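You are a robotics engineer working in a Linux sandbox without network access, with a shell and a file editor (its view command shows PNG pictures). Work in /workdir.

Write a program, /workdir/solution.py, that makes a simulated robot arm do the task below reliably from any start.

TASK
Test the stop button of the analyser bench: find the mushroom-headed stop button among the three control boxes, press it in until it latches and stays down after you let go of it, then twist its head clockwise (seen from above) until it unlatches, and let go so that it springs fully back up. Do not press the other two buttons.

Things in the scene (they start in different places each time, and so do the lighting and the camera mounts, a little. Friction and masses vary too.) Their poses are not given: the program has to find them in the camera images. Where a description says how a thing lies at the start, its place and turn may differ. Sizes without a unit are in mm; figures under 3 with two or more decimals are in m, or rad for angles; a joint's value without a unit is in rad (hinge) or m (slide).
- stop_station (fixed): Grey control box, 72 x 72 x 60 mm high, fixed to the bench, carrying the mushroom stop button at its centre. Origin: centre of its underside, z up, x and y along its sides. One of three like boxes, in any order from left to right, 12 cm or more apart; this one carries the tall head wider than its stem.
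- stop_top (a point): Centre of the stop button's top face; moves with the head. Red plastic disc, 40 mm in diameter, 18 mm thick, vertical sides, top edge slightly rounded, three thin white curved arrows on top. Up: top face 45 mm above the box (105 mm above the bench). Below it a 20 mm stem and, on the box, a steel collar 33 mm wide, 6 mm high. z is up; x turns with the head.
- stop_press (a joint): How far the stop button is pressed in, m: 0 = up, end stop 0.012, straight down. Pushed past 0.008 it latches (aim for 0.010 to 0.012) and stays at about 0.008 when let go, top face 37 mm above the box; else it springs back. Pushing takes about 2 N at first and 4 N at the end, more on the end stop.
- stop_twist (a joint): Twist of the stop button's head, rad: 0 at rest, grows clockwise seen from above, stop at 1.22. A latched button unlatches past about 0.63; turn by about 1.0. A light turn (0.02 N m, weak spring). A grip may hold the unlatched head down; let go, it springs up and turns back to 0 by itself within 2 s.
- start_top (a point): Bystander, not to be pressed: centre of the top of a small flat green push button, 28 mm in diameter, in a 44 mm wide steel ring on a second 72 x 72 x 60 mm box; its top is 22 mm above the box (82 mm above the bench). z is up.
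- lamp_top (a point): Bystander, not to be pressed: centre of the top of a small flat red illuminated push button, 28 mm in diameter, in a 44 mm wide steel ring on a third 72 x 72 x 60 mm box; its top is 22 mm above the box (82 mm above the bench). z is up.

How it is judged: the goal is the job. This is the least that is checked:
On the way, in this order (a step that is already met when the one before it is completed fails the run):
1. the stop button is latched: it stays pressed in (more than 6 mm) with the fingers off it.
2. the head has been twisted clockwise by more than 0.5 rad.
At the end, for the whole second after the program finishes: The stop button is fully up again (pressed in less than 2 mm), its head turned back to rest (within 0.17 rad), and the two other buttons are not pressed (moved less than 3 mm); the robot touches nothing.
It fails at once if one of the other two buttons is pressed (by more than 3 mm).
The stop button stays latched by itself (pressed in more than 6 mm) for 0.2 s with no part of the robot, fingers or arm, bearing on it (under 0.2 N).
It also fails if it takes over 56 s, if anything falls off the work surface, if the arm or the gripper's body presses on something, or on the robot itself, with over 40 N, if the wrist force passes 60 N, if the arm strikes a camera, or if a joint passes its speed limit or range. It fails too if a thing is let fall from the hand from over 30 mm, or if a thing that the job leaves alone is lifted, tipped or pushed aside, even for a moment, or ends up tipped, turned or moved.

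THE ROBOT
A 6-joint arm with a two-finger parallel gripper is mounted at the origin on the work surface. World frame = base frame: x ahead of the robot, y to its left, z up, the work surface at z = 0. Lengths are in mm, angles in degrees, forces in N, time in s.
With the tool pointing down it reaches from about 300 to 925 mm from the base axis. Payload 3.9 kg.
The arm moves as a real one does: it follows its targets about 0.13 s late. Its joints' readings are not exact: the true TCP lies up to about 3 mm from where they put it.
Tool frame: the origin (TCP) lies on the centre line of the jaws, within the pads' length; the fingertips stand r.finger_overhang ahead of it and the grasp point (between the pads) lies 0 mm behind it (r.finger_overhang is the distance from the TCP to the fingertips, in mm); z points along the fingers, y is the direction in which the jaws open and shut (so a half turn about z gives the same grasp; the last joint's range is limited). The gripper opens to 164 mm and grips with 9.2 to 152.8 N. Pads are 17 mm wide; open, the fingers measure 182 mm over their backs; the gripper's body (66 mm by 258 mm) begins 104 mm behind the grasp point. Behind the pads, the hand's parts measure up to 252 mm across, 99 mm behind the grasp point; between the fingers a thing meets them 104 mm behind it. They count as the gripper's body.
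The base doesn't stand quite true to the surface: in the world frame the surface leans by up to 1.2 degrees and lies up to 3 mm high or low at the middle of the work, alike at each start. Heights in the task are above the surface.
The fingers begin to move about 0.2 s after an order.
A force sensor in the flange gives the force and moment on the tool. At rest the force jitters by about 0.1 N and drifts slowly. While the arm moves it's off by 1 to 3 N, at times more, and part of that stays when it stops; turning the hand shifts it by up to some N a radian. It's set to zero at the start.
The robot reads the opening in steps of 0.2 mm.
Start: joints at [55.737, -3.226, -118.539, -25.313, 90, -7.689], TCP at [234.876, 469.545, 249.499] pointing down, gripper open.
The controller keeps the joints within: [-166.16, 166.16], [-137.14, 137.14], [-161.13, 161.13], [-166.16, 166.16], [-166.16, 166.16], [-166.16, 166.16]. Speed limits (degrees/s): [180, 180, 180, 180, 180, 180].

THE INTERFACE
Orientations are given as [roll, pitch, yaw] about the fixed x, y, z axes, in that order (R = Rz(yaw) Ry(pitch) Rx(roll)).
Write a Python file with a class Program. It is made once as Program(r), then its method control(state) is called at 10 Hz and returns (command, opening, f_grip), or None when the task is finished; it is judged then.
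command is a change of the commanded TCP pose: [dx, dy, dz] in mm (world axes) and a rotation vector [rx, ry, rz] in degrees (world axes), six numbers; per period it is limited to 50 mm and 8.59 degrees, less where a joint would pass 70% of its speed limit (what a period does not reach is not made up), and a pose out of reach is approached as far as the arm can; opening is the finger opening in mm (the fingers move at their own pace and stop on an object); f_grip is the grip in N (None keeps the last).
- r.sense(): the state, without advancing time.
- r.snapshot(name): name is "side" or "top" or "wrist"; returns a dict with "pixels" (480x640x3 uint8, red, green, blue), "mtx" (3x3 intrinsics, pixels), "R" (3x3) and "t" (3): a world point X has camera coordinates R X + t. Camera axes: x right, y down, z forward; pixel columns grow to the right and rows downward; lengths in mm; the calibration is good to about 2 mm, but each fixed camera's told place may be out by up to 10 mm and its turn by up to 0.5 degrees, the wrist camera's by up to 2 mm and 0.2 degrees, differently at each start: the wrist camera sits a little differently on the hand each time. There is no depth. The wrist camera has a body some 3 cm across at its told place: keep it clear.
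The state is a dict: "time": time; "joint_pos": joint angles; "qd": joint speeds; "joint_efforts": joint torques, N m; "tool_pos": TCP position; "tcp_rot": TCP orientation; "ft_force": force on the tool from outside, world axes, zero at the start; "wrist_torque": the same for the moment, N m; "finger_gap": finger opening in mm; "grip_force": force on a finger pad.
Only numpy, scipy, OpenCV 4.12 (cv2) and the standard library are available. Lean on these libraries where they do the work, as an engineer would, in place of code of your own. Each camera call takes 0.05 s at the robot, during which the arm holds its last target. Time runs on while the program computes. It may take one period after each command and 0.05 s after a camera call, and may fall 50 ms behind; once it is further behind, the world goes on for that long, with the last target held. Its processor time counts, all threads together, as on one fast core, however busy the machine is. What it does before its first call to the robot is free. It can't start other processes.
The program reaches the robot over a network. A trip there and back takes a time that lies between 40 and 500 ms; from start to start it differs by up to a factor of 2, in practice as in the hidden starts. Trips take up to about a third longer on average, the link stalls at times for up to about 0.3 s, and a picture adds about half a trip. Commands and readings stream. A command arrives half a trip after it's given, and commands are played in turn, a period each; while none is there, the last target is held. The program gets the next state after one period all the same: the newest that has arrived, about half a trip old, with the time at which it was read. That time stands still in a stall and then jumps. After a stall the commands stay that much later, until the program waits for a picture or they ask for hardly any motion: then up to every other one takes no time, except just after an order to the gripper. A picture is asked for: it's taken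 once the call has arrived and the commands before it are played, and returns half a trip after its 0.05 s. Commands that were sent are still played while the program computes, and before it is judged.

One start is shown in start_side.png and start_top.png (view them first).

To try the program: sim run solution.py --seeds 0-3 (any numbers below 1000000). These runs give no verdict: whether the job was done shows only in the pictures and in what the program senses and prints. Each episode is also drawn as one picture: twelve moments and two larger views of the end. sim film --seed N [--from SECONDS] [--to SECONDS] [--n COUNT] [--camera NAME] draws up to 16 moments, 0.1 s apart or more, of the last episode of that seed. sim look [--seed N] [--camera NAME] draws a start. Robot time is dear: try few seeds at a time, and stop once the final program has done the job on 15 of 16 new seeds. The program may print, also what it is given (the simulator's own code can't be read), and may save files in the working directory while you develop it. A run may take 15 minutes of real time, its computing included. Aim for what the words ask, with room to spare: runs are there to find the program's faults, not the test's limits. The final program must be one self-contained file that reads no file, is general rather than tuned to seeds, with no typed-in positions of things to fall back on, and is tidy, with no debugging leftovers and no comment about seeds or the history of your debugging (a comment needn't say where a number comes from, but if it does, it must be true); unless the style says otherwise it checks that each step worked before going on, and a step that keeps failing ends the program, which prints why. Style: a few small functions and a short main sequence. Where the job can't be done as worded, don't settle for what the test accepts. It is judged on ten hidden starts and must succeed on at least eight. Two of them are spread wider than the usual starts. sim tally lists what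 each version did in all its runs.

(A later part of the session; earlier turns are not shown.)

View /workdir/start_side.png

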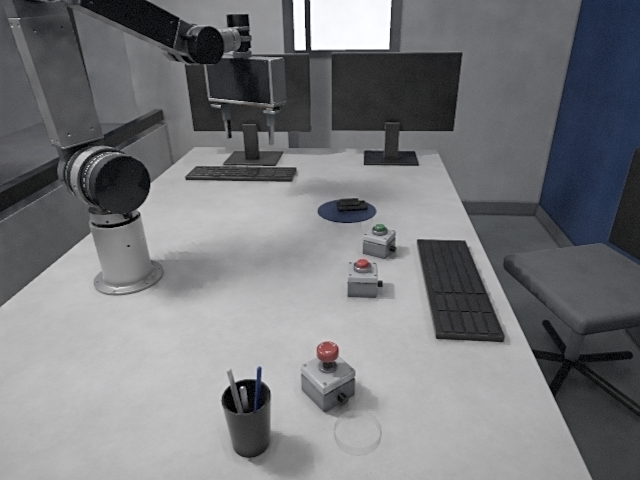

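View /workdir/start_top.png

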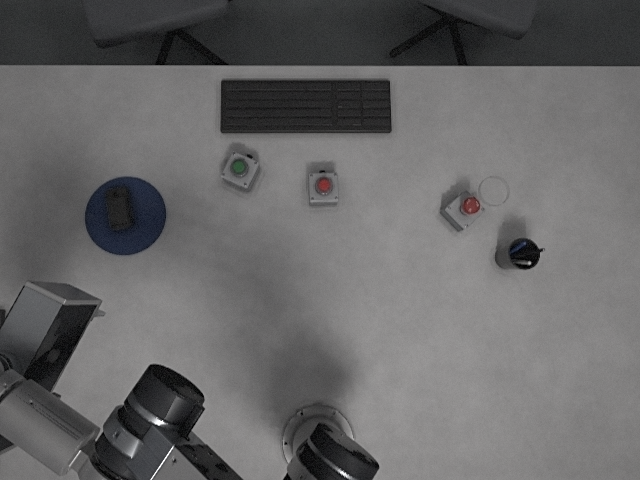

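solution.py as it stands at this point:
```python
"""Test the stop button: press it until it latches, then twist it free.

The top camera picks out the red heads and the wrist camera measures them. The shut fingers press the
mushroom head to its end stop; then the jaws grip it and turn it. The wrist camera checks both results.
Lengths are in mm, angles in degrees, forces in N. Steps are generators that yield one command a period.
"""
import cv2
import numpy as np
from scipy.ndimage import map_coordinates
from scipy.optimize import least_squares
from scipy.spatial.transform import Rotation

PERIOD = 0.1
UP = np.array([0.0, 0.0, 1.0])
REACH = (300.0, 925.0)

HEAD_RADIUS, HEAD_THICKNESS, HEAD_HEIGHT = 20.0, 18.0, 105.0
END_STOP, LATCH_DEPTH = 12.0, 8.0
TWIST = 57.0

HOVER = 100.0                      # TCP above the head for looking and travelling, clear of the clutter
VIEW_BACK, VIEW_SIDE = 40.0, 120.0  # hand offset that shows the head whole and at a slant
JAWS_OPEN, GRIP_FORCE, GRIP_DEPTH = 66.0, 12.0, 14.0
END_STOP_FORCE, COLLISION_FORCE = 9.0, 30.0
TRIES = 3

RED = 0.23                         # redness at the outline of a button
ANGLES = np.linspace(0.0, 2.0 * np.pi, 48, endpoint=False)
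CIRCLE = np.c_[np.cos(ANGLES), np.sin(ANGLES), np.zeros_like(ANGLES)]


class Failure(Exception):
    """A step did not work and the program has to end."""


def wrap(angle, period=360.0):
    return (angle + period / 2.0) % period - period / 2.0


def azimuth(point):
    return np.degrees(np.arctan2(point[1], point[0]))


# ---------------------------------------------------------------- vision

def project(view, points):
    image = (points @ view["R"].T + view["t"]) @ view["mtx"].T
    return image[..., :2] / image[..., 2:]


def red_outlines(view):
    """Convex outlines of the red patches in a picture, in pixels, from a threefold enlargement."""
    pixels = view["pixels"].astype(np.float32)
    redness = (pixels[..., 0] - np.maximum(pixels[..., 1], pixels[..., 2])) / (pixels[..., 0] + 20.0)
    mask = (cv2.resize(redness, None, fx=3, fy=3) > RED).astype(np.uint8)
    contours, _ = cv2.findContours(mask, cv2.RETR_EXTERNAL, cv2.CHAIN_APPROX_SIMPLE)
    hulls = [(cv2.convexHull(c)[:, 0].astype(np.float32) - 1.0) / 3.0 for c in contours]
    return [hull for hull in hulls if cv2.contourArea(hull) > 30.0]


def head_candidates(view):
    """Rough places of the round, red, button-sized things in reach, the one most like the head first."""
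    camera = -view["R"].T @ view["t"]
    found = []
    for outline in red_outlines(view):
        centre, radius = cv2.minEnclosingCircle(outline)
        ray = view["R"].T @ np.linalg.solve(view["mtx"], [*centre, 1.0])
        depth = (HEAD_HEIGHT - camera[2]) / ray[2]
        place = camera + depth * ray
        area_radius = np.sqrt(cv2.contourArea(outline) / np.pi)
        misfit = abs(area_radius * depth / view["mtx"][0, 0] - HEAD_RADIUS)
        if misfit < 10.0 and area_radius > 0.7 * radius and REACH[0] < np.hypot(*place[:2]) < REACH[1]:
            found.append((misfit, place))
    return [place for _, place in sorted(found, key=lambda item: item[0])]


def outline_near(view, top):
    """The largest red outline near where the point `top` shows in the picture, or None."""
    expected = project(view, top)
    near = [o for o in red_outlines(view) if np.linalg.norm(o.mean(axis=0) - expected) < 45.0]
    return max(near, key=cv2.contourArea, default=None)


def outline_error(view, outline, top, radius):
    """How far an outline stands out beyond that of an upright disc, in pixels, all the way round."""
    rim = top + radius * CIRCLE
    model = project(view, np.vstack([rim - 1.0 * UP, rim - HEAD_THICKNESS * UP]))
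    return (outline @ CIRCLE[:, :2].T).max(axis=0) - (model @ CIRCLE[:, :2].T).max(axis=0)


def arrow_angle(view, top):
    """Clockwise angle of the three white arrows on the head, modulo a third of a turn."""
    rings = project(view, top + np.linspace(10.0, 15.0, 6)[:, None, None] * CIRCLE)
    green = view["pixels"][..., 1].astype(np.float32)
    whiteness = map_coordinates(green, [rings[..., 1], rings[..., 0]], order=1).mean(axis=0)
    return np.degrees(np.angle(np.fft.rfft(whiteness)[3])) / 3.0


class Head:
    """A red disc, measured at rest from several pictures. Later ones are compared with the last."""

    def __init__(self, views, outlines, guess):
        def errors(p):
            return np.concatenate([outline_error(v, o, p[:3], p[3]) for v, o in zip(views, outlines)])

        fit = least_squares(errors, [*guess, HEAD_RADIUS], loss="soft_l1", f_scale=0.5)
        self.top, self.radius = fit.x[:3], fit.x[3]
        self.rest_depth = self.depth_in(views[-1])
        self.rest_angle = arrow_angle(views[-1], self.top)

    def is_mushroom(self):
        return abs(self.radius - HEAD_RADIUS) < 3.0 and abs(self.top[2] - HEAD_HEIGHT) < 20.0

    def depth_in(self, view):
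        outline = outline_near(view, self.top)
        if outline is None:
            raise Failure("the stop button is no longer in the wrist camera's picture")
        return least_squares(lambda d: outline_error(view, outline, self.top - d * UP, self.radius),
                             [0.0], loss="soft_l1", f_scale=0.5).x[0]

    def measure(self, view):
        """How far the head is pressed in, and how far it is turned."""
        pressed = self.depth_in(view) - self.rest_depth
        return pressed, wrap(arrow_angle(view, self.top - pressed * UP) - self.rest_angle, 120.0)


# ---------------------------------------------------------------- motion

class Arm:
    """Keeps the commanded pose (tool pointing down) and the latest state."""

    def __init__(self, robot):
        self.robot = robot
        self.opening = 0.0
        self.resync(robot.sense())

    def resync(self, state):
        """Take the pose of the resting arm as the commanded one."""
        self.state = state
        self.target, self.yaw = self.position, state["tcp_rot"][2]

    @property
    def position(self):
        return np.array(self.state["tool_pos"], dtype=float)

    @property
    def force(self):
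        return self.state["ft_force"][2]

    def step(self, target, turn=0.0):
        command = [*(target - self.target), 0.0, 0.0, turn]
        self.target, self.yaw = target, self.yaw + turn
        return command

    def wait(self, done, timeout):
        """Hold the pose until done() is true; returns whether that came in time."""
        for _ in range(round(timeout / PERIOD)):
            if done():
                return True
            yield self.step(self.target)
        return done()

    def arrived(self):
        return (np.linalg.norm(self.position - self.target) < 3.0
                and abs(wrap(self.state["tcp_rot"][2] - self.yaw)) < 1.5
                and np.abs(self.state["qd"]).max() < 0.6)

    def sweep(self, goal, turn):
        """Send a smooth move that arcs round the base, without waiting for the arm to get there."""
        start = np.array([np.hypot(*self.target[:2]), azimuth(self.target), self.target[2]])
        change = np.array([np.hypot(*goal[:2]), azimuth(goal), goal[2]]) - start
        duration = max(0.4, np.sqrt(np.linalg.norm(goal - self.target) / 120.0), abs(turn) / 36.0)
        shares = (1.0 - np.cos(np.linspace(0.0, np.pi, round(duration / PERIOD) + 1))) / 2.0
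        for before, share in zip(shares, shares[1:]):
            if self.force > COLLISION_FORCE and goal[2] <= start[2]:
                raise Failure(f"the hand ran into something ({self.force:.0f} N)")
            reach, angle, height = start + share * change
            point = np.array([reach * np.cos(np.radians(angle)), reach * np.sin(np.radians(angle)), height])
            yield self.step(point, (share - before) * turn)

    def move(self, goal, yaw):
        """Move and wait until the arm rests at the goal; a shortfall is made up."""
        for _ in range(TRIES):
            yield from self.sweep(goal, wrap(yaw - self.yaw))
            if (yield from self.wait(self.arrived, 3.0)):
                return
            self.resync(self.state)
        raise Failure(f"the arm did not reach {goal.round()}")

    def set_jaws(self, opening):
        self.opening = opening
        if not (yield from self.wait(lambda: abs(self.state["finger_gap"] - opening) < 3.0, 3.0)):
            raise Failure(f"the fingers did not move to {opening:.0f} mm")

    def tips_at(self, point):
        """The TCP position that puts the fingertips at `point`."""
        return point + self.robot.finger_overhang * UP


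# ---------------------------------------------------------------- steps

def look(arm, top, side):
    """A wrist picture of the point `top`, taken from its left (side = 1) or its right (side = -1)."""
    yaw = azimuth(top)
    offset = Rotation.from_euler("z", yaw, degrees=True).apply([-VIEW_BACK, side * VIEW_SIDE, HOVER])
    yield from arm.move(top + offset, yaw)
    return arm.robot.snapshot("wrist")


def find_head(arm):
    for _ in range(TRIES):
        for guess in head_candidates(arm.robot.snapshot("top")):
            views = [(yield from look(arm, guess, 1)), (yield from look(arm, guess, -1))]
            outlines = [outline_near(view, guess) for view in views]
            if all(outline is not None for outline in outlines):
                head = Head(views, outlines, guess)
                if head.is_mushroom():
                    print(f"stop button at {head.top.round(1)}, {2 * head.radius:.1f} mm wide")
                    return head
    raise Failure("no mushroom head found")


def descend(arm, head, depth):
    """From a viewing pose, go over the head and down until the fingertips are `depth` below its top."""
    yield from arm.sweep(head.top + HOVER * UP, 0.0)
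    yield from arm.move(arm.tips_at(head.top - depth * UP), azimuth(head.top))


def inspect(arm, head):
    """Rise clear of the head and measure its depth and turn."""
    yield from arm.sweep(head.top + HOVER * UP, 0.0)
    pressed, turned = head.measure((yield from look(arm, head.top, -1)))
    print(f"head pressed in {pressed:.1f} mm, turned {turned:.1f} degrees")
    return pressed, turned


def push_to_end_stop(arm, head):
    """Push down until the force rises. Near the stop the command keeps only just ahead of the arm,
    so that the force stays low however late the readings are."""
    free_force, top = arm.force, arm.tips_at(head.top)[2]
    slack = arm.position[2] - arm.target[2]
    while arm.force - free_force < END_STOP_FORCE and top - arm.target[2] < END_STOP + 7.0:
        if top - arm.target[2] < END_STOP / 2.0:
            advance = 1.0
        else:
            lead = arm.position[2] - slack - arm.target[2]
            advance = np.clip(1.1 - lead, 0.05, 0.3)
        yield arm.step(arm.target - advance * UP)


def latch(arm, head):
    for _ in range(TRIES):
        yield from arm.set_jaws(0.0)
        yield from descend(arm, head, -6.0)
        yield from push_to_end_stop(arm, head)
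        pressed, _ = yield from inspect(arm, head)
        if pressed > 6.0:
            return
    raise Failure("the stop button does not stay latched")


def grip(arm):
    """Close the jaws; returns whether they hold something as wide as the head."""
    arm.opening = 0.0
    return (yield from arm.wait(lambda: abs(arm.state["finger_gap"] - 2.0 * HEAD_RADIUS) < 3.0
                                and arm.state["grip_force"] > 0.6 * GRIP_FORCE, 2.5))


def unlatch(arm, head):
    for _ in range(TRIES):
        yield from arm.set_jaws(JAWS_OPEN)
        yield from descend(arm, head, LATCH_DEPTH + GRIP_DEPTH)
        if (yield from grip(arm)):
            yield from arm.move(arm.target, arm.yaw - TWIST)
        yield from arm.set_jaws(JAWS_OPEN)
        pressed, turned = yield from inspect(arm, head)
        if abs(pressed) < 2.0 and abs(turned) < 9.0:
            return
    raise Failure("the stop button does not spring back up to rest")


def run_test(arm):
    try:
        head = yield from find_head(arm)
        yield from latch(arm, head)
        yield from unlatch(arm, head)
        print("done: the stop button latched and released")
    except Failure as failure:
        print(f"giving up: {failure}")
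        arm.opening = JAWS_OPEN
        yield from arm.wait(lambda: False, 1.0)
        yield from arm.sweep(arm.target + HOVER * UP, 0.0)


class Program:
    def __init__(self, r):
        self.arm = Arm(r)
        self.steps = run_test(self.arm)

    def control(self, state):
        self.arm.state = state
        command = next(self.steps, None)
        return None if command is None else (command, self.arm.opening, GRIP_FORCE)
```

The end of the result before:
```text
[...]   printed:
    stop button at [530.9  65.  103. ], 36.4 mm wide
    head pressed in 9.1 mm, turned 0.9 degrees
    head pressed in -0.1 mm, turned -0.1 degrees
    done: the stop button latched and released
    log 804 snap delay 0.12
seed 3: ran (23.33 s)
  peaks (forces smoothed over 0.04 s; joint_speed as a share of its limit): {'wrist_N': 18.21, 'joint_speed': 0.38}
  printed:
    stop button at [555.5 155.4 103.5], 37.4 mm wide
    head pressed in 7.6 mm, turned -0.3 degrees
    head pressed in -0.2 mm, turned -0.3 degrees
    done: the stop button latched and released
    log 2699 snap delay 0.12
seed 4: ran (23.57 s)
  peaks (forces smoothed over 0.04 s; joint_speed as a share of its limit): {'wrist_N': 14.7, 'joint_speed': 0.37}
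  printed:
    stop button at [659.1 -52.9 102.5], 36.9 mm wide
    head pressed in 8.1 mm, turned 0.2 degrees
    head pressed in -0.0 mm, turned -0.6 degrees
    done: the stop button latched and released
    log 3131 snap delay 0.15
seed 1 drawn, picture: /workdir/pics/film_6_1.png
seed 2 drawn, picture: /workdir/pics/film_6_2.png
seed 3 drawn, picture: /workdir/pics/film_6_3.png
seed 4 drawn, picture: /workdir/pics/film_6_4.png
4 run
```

```bash
cd /workdir; cat > dev/an.py <<'E'
import pickle,numpy as np,cv2,sys
sys.path.insert(0,'.'); from solution import *
np.set_printoptions(precision=1,suppress=True,linewidth=200)
rows=[]
for k in sys.argv[1:]:
    log,pics=pickle.load(open(f'dev/run_{k}.pk','rb'))
    pos=np.array([l[3]['tool_pos'] for l in log]);F=np.array([l[3]['ft_force'] for l in log]);T=np.array([l[3]['time'] for l in log]);gap=np.array([l[3]['finger_gap'] for l in log]);gf=np.array([l[3]['grip_force'] for l in log]); yaw=np.array([l[3]['tcp_rot'][2] for l in log]);M=np.array([l[3]['wrist_torque'] for l in log])
    V=[p[3] for p in pics]; g=head_candidates(V[0]); h=Head(V[1:3],[outline_near(v,g[0]) for v in V[1:3]],g[0])
    sh=gap<2; zs=pos[sh,2].min(); i=np.where((abs(gap-40)<3)&(gf>7))[0]
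    print(k,'guess err',g[0]-h.top,'r %.1f'%h.radius,'stop depth %.1f'%(h.top[2]+11-zs),'Fz %.1f'%F[sh,2].max(),'grip dF',F[i[1]]-F[i[0]-2],'end dF',F[i[-1]]-F[i[-1]+3],'gap',gap[i].min().round(1),gap[i].max().round(1),'turn %.1f'%(yaw[i[0]]-yaw[i[-1]]))
    r=[]
    for v in V[1:5]:
        c=project(v,h.top).astype(int); im=cv2.resize(v['pixels'][c[1]-40:c[1]+40,c[0]-40:c[0]+40,::-1],None,fx=3,fy=3,interpolation=cv2.INTER_CUBIC)
        o=outline_near(v,h.top); cv2.polylines(im,[((o-c+40)*3+1).round().astype(np.int32)],True,(0,255,0),1); r.append(im)
    rows.append(np.hstack(r))
if len(rows)%2: rows.append(rows[0]*0)
cv2.imwrite('dev/w.png',np.vstack([np.hstack(rows[i:i+2]) for i in range(0,len(rows),2)]))
E
python3 dev/an.py 4459 804 2699 3131; sim film --seed 2 --from 8 --to 22 --n 16 --camera wrist
```

View /workdir/dev/w.png

View /workdir/pics/film_6_2.png

```text
4459 guess err [-9.5  7.2  2.1] r 18.1 stop depth 11.2 Fz 14.0 grip dF [ 4.4 -8.1  1.1] end dF [ 4.9 -3.4  3. ] gap 39.1 39.1 turn 57.0
804 guess err [8.1 1.4 2. ] r 18.2 stop depth 10.3 Fz 16.2 grip dF [-0.4 -1.8  1.8] end dF [5.5 1.4 3.6] gap 39.3 39.3 turn 57.0
2699 guess err [-1.5 -9.6  1.5] r 18.7 stop depth 11.4 Fz 15.7 grip dF [ 0.4 -4.4  1.9] end dF [ 1.8 -8.3  3.4] gap 39.1 39.1 turn 57.0
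3131 guess err [-13.3   0.    2.5] r 18.4 stop depth 9.5 Fz 13.7 grip dF [-1.4 -5.   3. ] end dF [-1.  -7.8  2.7] gap 39.1 39.1 turn 57.0
picture: /workdir/pics/part_0_2.png
```

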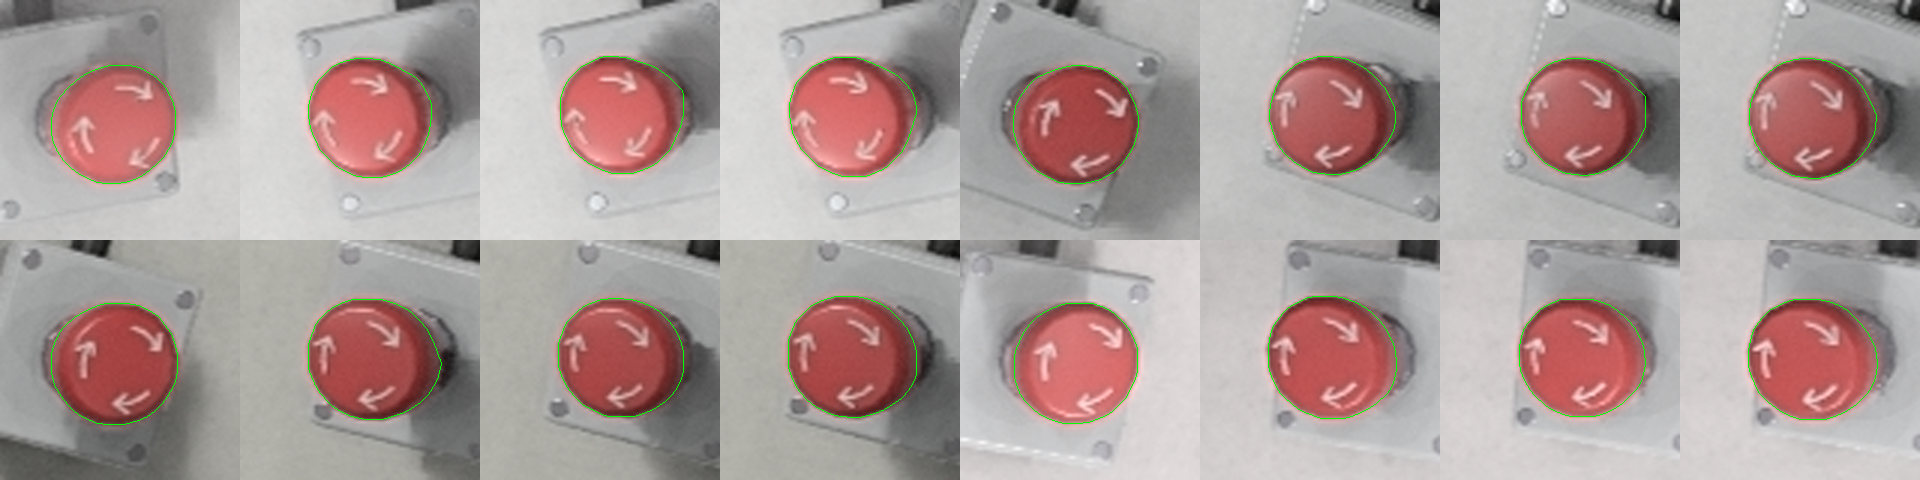

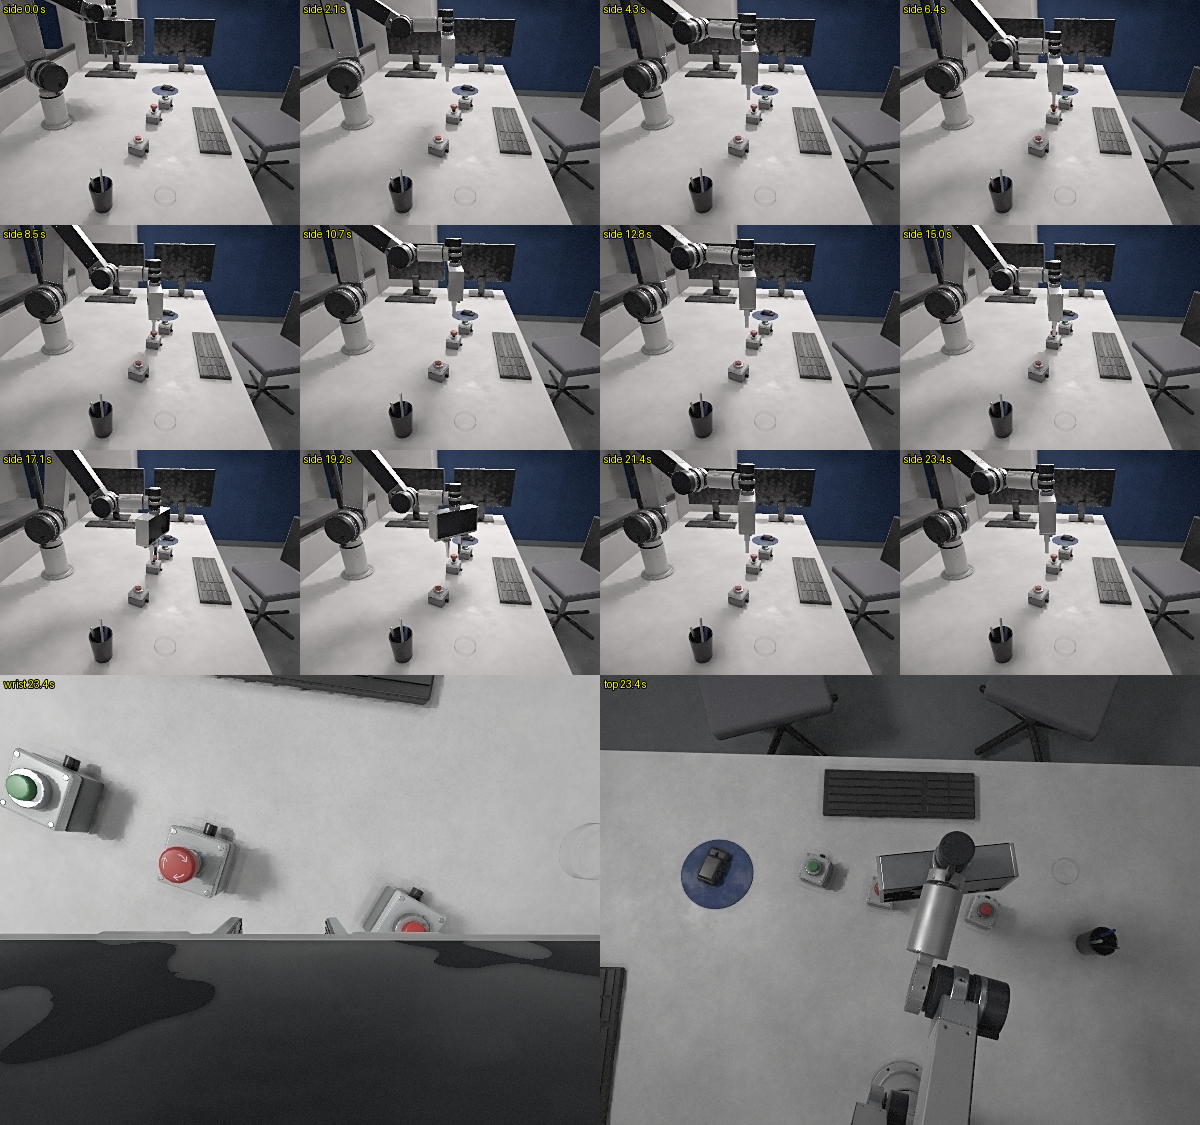

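```bash
cd /workdir; cat > dev/var.py <<'E'
import pickle,numpy as np,cv2,sys,glob
sys.path.insert(0,'.'); import solution as S; from solution import *
np.set_printoptions(precision=1,suppress=True,linewidth=200)
D=[pickle.load(open(f,'rb')) for f in sorted(glob.glob('dev/run_*.pk'))]
def mk(f,th):
    def ro(view):
        p=view['pixels'].astype(np.float32); c=p[...,0]-np.maximum(p[...,1],p[...,2])
        m=(cv2.resize(f(c,p),None,fx=3,fy=3)>th).astype(np.uint8)
        cs,_=cv2.findContours(m,cv2.RETR_EXTERNAL,cv2.CHAIN_APPROX_SIMPLE)
        hs=[(cv2.convexHull(c)[:,0].astype(np.float32)-1)/3 for c in cs]
        return [h for h in hs if cv2.contourArea(h)>30]
    return ro
def oe(e):
    def outline_error(view, outline, top, radius):
        rim = top + radius * CIRCLE
        model = project(view, np.vstack([rim - e * UP, rim - HEAD_THICKNESS * UP]))
        return (outline @ CIRCLE[:, :2].T).max(axis=0) - (model @ CIRCLE[:, :2].T).max(axis=0)
    return outline_error
for name,f,th in [('r20',lambda c,p:c/(p[...,0]+20),.23),('r20',lambda c,p:c/(p[...,0]+20),.16),('r100',lambda c,p:c/(p[...,0]+100),.16),('r100',lambda c,p:c/(p[...,0]+100),.13),('c',lambda c,p:c,35),('c',lambda c,p:c,45)]:
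  for e in (1,3):
    S.red_outlines=mk(f,th); S.outline_error=oe(e); o=[]
    for log,pics in D:
        V=[p[3] for p in pics]; g=head_candidates(V[0]); h=Head(V[1:3],[outline_near(v,g[0]) for v in V[1:3]],g[0])
        zs=min(l[3]['tool_pos'][2] for l in log if l[3]['finger_gap']<2)
        o.append([h.radius,h.top[2]+11-zs,h.measure(V[3])[0],h.measure(V[4])[0],len(g)])
    print(name,th,e,*np.array(o).T)
for i in range(1,13,2):
    v=dict(D[0][1][0][3]); v['pixels']=cv2.imread(f'pics/look_{i}.png')[...,::-1]
    for f,th in ((lambda c,p:c/(p[...,0]+20),.23),(lambda c,p:c/(p[...,0]+100),.13),(lambda c,p:c,35)):
        print(np.sqrt([cv2.contourArea(o)/np.pi for o in mk(f,th)(v)])*2.35,end=' ')
    print()
E
python3 dev/var.py
```

```text
r20 0.23 1 [18.7 18.4 18.1 18.2] [11.4  9.5 11.2 10.3] [7.6 8.1 8.6 9.1] [-0.2 -0.   0.6 -0.1] [2. 2. 2. 2.]
r20 0.23 3 [19.  18.7 18.3 18.5] [12.5 10.7 12.4 11.4] [7.6 8.1 8.5 9. ] [-0.2 -0.1  0.5 -0.1] [2. 2. 2. 2.]
r20 0.16 1 [19.5 19.2 19.  19. ] [10.5  8.9 10.4  9.4] [7.3 7.8 8.2 8.9] [-0.2 -0.2  0.4 -0.2] [2. 2. 2. 2.]
r20 0.16 3 [19.8 19.4 19.2 19.3] [11.7 10.1 11.7 10.5] [7.4 7.8 8.1 8.8] [-0.2 -0.2  0.4 -0.1] [2. 2. 2. 2.]
r100 0.16 1 [18.5 18.4 18.1 18. ] [12.1  9.7 11.5 10.7] [8.  7.9 8.5 8.6] [ 0.1 -0.   0.5 -0.1] [2. 2. 2. 2.]
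r100 0.16 3 [18.7 18.7 18.3 18.3] [13.3 10.9 12.7 11.8] [7.9 7.9 8.5 8.7] [ 0.1 -0.1  0.5 -0.1] [2. 2. 2. 2.]
r100 0.13 1 [18.9 18.9 18.6 18.5] [11.6  9.4 11.  10.2] [7.8 8.  8.4 8.8] [-0.  -0.   0.5 -0.1] [2. 2. 2. 2.]
r100 0.13 3 [19.2 19.1 18.8 18.7] [12.8 10.6 12.2 11.3] [7.8 8.  8.3 8.8] [-0.1 -0.1  0.4 -0.1] [2. 2. 2. 2.]
c 35 1 [18.5 18.9 18.6 18.1] [12.7 10.1 11.7 11. ] [8.1 8.  8.5 8.6] [ 0.1 -0.1  0.5 -0. ] [2. 2. 2. 2.]
c 35 3 [18.8 19.1 18.8 18.4] [13.8 11.3 12.9 12.1] [8.1 8.  8.4 8.6] [ 0.1 -0.1  0.5 -0. ] [2. 2. 2. 2.]
c 45 1 [17.9 18.3 17.9 17.5] [13.1 10.3 12.1 11.5] [8.  8.  8.5 8.4] [-0.  -0.   0.5 -0.1] [2. 2. 1. 2.]
c 45 3 [18.1 18.5 18.2 17.7] [14.3 11.5 13.3 12.7] [8.1 7.9 8.5 8.5] [-0.  -0.1  0.5 -0.1] [2. 2. 1. 2.]
[19.6 14.5] [19.4 14.1] [16.4 11.8] 
[15.2 18.9] [14.8 18.8] [12.6 15.8] 
[14.5 19.1] [14.6 19.2] [12.9 17. ] 
[14.3 19.7] [14.4 19.7] [12.9 17.7] 
[14.2 20.1] [13.8 20.1] [10.9 17.9] 
[18.7 13.4] [18.8 13.4] [15.7 10.7]
```

```bash
cd /workdir; python3 - <<'E'
s=open('solution.py').read()
def rep(a,b):
    global s
    assert s.count(a)==1,a
    s=s.replace(a,b)
rep('RED = 0.23                         # redness at the outline of a button','RED = 0.13                          # redness at the outline of a button')
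rep('HOVER = 100.0                      #','HOVER = 100.0                       #')
rep('(pixels[..., 0] + 20.0)','(pixels[..., 0] + 100.0)')
rep('HEAD_RADIUS, HEAD_THICKNESS, HEAD_HEIGHT = 20.0, 18.0, 105.0','HEAD_RADIUS, HEAD_THICKNESS, HEAD_ROUNDING, HEAD_HEIGHT = 20.0, 18.0, 3.0, 105.0')
rep('rim - 1.0 * UP','rim - HEAD_ROUNDING * UP')
rep('HEAD_RADIUS) < 3.0 and abs(self.top','HEAD_RADIUS) < 4.0 and abs(self.top')
rep('''def find_head(arm):
    for _''','''def find_head(arm):
    """Look closely at each red candidate until one has the size and height of the mushroom head."""
    start = arm.target, arm.yaw
    for _''')
rep('''                    return head
''','''                    return head
        yield from arm.move(*start)
''')
open('solution.py','w').write(s)
E
cat solution.py - > dev/faults.py <<'E'

_hc=head_candidates
def head_candidates(v): return _hc(v)[::-1]
_push=push_to_end_stop; _n=[0,0]
def push_to_end_stop(arm,head):
    _n[0]+=1
    if _n[0]==1: yield from arm.move(arm.target-10*UP,arm.yaw)
    else: yield from _push(arm,head)
_grip=grip
def grip(arm):
    global TWIST
    _n[1]+=1; TWIST=20. if _n[1]==1 else 57.
    return (yield from _grip(arm))
E
sim run dev/faults.py --seeds 5
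```

View /workdir/pics/part_0_2.png

```text
seed 5: ran (39.5 s)
  peaks (forces smoothed over 0.04 s; joint_speed as a share of its limit): {'wrist_N': 18.41, 'joint_speed': 0.39}
  printed:
    stop button at [ 444.8 -195.2  104.8], 38.5 mm wide
    head pressed in 0.3 mm, turned -0.6 degrees
    head pressed in 8.1 mm, turned 1.1 degrees
    head pressed in 8.1 mm, turned -0.1 degrees
    head pressed in 0.2 mm, turned -0.5 degrees
    done: the stop button latched and released
seed 5 drawn, picture: /workdir/pics/film_7_5.png
1 run
```

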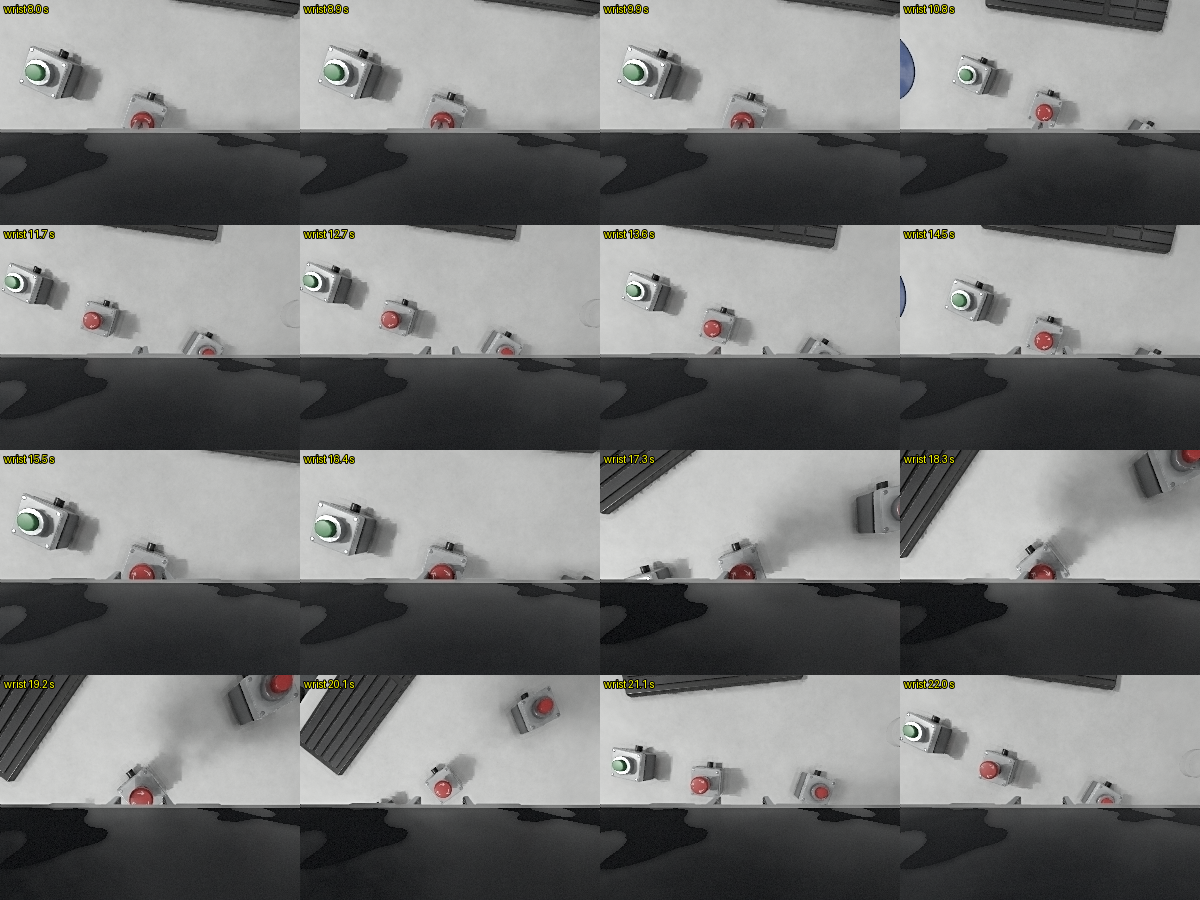

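```bash
cd /workdir; sim run solution.py --seeds 100-107
```

```text
seed 100: ran (25.32 s)
  peaks (forces smoothed over 0.04 s; joint_speed as a share of its limit): {'wrist_N': 17.5, 'joint_speed': 0.38}
  printed:
    stop button at [ 528.3 -221.8  107.2], 36.7 mm wide
    head pressed in 7.8 mm, turned -0.3 degrees
    head pressed in -0.2 mm, turned 0.7 degrees
    done: the stop button latched and released
seed 101: ran (25.02 s)
  peaks (forces smoothed over 0.04 s; joint_speed as a share of its limit): {'wrist_N': 17.21, 'joint_speed': 0.36}
  printed:
    stop button at [ 637.9 -251.9  106.3], 37.9 mm wide
    head pressed in 8.2 mm, turned 1.5 degrees
    head pressed in -0.3 mm, turned -1.4 degrees
    done: the stop button latched and released
seed 102: ran (23.37 s)
  peaks (forces smoothed over 0.04 s; joint_speed as a share of its limit): {'wrist_N': 16.15, 'joint_speed': 0.37}
  printed:
    stop button at [532.6 304.2 102.1], 37.2 mm wide
    head pressed in 7.9 mm, turned -0.5 degrees
    head pressed in 0.5 mm, turned -0.1 degrees
    done: the stop button latched and released
seed 103: ran (25.3 s)
  peaks (forces smoothed over 0.04 s; joint_speed as a share of its limit): {'wrist_N': 16.16, 'joint_speed': 0.38}
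  printed:
    stop button at [ 526.4 -245.   106.5], 36.7 mm wide
    head pressed in 8.2 mm, turned 0.3 degrees
    head pressed in 0.0 mm, turned 0.1 degrees
    done: the stop button latched and released
seed 104: ran (24.05 s)
  peaks (forces smoothed over 0.04 s; joint_speed as a share of its limit): {'wrist_N': 15.42, 'joint_speed': 0.36}
  printed:
    stop button at [662.6  11.  105.3], 37.1 mm wide
    head pressed in 8.1 mm, turned 0.3 degrees
    head pressed in -0.4 mm, turned 1.0 degrees
    done: the stop button latched and released
seed 105: ran (24.27 s)
  peaks (forces smoothed over 0.04 s; joint_speed as a share of its limit): {'wrist_N': 14.87, 'joint_speed': 0.38}
  printed:
    stop button at [546.3 203.2 104.2], 38.6 mm wide
    head pressed in 7.8 mm, turned 0.2 degrees
    head pressed in -0.2 mm, turned -0.5 degrees
    done: the stop button latched and released
seed 106: ran (25.75 s)
  peaks (forces smoothed over 0.04 s; joint_speed as a share of its limit): {'wrist_N': 18.7, 'joint_speed': 0.38}
  printed:
    stop button at [ 430.5 -315.8  108.6], 36.6 mm wide
    head pressed in 7.7 mm, turned -0.0 degrees
    head pressed in -0.3 mm, turned 0.8 degrees
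    done: the stop button latched and released
seed 107: ran (24.29 s)
  peaks (forces smoothed over 0.04 s; joint_speed as a share of its limit): {'wrist_N': 14.35, 'joint_speed': 0.4}
  printed:
    stop button at [ 362.5 -236.5  106.3], 37.2 mm wide
    head pressed in 8.6 mm, turned 0.2 degrees
    head pressed in 0.2 mm, turned -0.9 degrees
    done: the stop button latched and released
seed 100 drawn, picture: /workdir/pics/film_15_100.png
seed 101 drawn, picture: /workdir/pics/film_15_101.png
seed 102 drawn, picture: /workdir/pics/film_15_102.png
seed 103 drawn, picture: /workdir/pics/film_15_103.png
seed 104 drawn, picture: /workdir/pics/film_15_104.png
seed 105 drawn, picture: /workdir/pics/film_15_105.png
seed 106 drawn, picture: /workdir/pics/film_15_106.png
seed 107 drawn, picture: /workdir/pics/film_15_107.png
8 run
```

View /workdir/pics/film_15_106.png

```bash
cd /workdir; sim run solution.py --seeds 108-115
```

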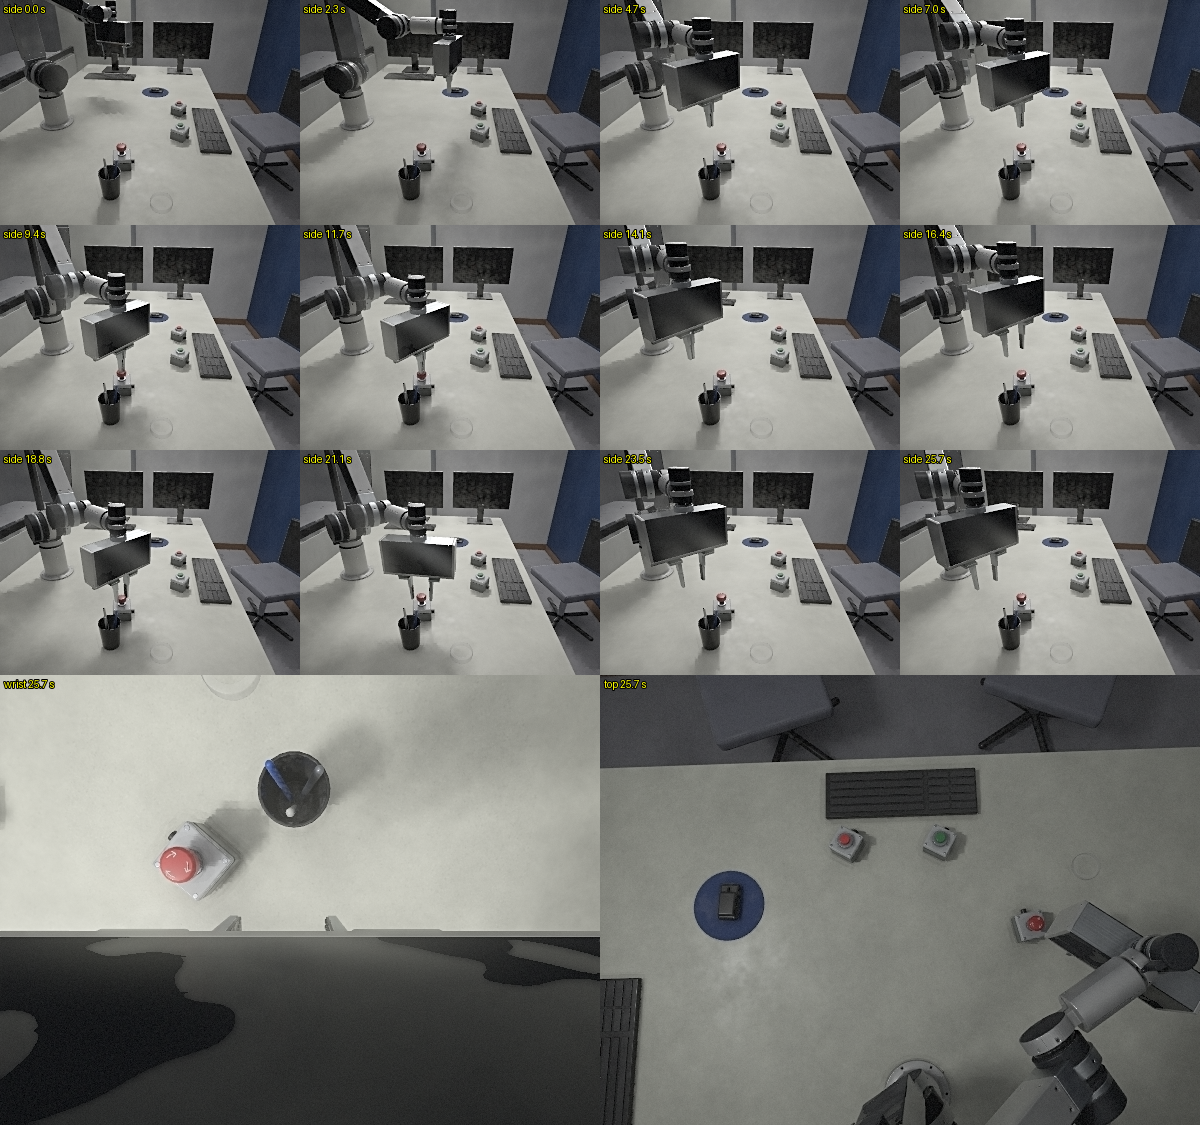

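```text
seed 108: ran (24.24 s)
  peaks (forces smoothed over 0.04 s; joint_speed as a share of its limit): {'wrist_N': 17.56, 'joint_speed': 0.38}
  printed:
    stop button at [ 496.6 -301.1  105.9], 37.4 mm wide
    head pressed in 7.9 mm, turned 1.1 degrees
    head pressed in 0.1 mm, turned 1.0 degrees
    done: the stop button latched and released
seed 109: ran (24.87 s)
  peaks (forces smoothed over 0.04 s; joint_speed as a share of its limit): {'wrist_N': 18.68, 'joint_speed': 0.38}
  printed:
    stop button at [ 527.  -237.9  106.1], 38.4 mm wide
    head pressed in 7.5 mm, turned -0.2 degrees
    head pressed in -0.7 mm, turned 0.5 degrees
    done: the stop button latched and released
seed 110: ran (24.62 s)
  peaks (forces smoothed over 0.04 s; joint_speed as a share of its limit): {'wrist_N': 14.66, 'joint_speed': 0.37}
  printed:
    stop button at [ 532.1 -275.3  107.2], 38.8 mm wide
    head pressed in 8.1 mm, turned 0.1 degrees
    head pressed in 0.0 mm, turned 0.0 degrees
    done: the stop button latched and released
seed 111: ran (24.78 s)
  peaks (forces smoothed over 0.04 s; joint_speed as a share of its limit): {'wrist_N': 17.26, 'joint_speed': 0.38}
  printed:
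    stop button at [ 414.8 -360.   107.1], 37.9 mm wide
    head pressed in 7.7 mm, turned 0.5 degrees
    head pressed in -0.5 mm, turned 0.5 degrees
    done: the stop button latched and released
seed 112: ran (24.18 s)
  peaks (forces smoothed over 0.04 s; joint_speed as a share of its limit): {'wrist_N': 15.11, 'joint_speed': 0.39}
  printed:
    stop button at [510.7 -22.5 105.4], 38.2 mm wide
    head pressed in 8.1 mm, turned 0.4 degrees
    head pressed in 0.0 mm, turned 0.2 degrees
    done: the stop button latched and released
seed 113: ran (23.5 s)
  peaks (forces smoothed over 0.04 s; joint_speed as a share of its limit): {'wrist_N': 15.36, 'joint_speed': 0.36}
  printed:
    stop button at [608.5 313.6 103.5], 37.9 mm wide
    head pressed in 8.0 mm, turned -0.2 degrees
    head pressed in -0.2 mm, turned 0.9 degrees
    done: the stop button latched and released
seed 114: ran (22.73 s)
  peaks (forces smoothed over 0.04 s; joint_speed as a share of its limit): {'wrist_N': 14.84, 'joint_speed': 0.38}
  printed:
    stop button at [528.4 151.2 103.3], 37.4 mm wide
    head pressed in 7.6 mm, turned 0.1 degrees
    head pressed in -0.4 mm, turned 0.5 degrees
    done: the stop button latched and released
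seed 115: ran (22.83 s)
  peaks (forces smoothed over 0.04 s; joint_speed as a share of its limit): {'wrist_N': 20.42, 'joint_speed': 0.4}
  printed:
    stop button at [350.3 241.8 102.4], 37.2 mm wide
    head pressed in 7.8 mm, turned 0.6 degrees
    head pressed in 0.1 mm, turned 0.3 degrees
    done: the stop button latched and released
seed 108 drawn, picture: /workdir/pics/film_23_108.png
seed 109 drawn, picture: /workdir/pics/film_23_109.png
seed 110 drawn, picture: /workdir/pics/film_23_110.png
seed 111 drawn, picture: /workdir/pics/film_23_111.png
seed 112 drawn, picture: /workdir/pics/film_23_112.png
seed 113 drawn, picture: /workdir/pics/film_23_113.png
seed 114 drawn, picture: /workdir/pics/film_23_114.png
seed 115 drawn, picture: /workdir/pics/film_23_115.png
8 run
```

View /workdir/pics/film_23_111.png

```bash
cd /workdir; sim tally; rm -rf m_top.png m_side.png __pycache__; grep -nE "seed|open\(|pickle" solution.py; wc -l solution.py
```

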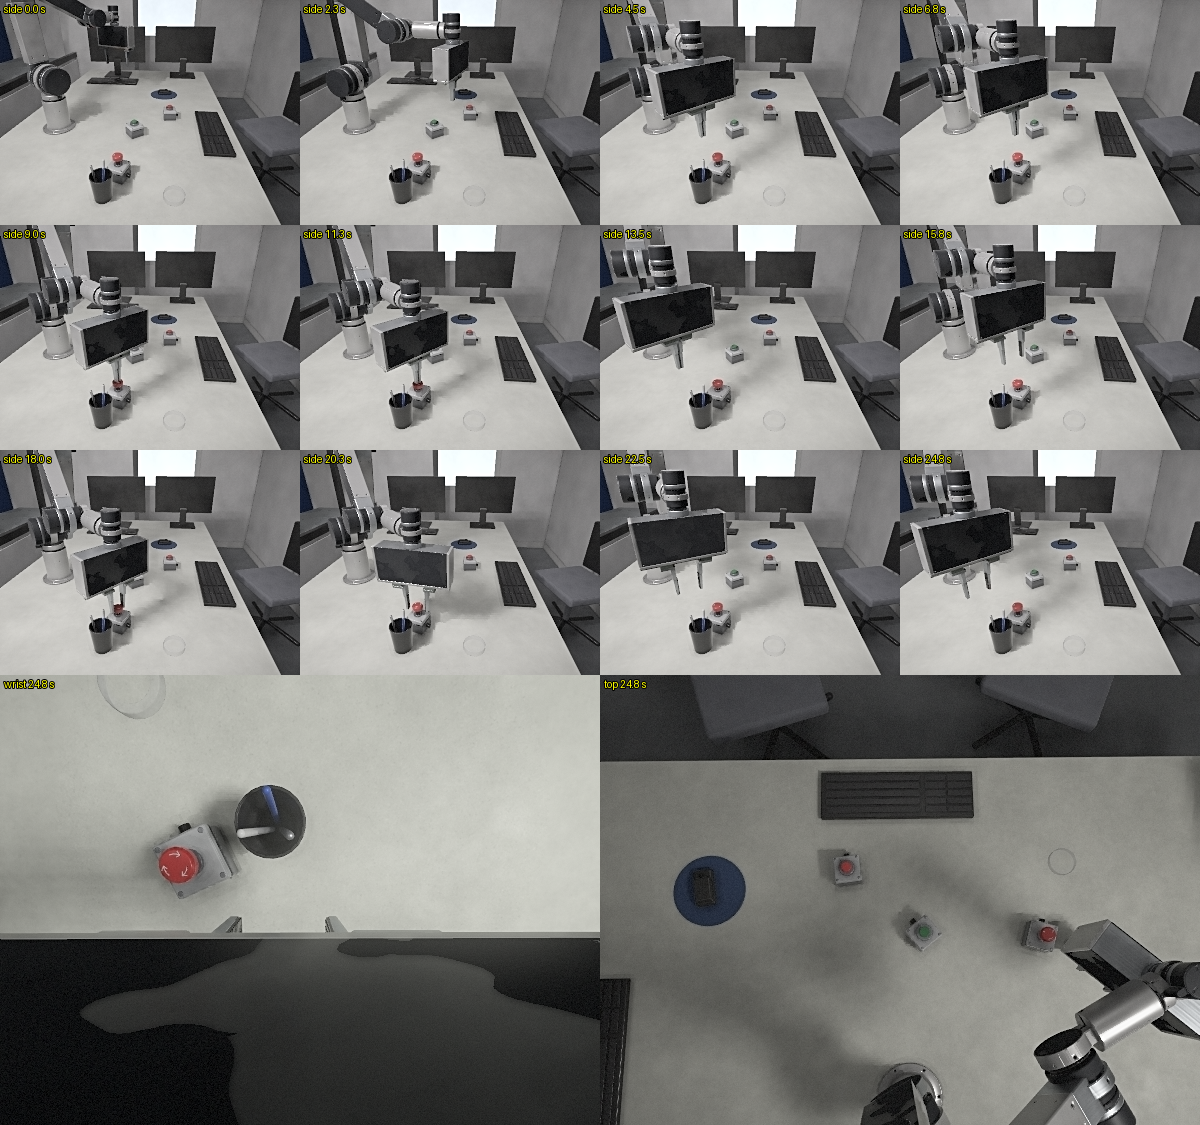

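```text
version 1, dev/probe.py: 1 runs, on seeds 1; peak wrist force 0 N, highest fall 0 mm, largest shift of a thing to be left alone 0 mm
version 2, dev/explore.py: 1 runs, on seeds 0; peak wrist force 25 N, highest fall 0 mm, largest shift of a thing to be left alone 0 mm
version 3, dev/logged.py: 4 runs, on seeds 1-4; peak wrist force 18 N, highest fall 0 mm, largest shift of a thing to be left alone 0 mm
version 4, dev/faults.py: 1 runs, on seeds 5; peak wrist force 18 N, highest fall 0 mm, largest shift of a thing to be left alone 0 mm
version 5, solution.py as it stands: 16 runs, on seeds 100-115; peak wrist force 20 N, highest fall 0 mm, largest shift of a thing to be left alone 0 mm
306 solution.py
```

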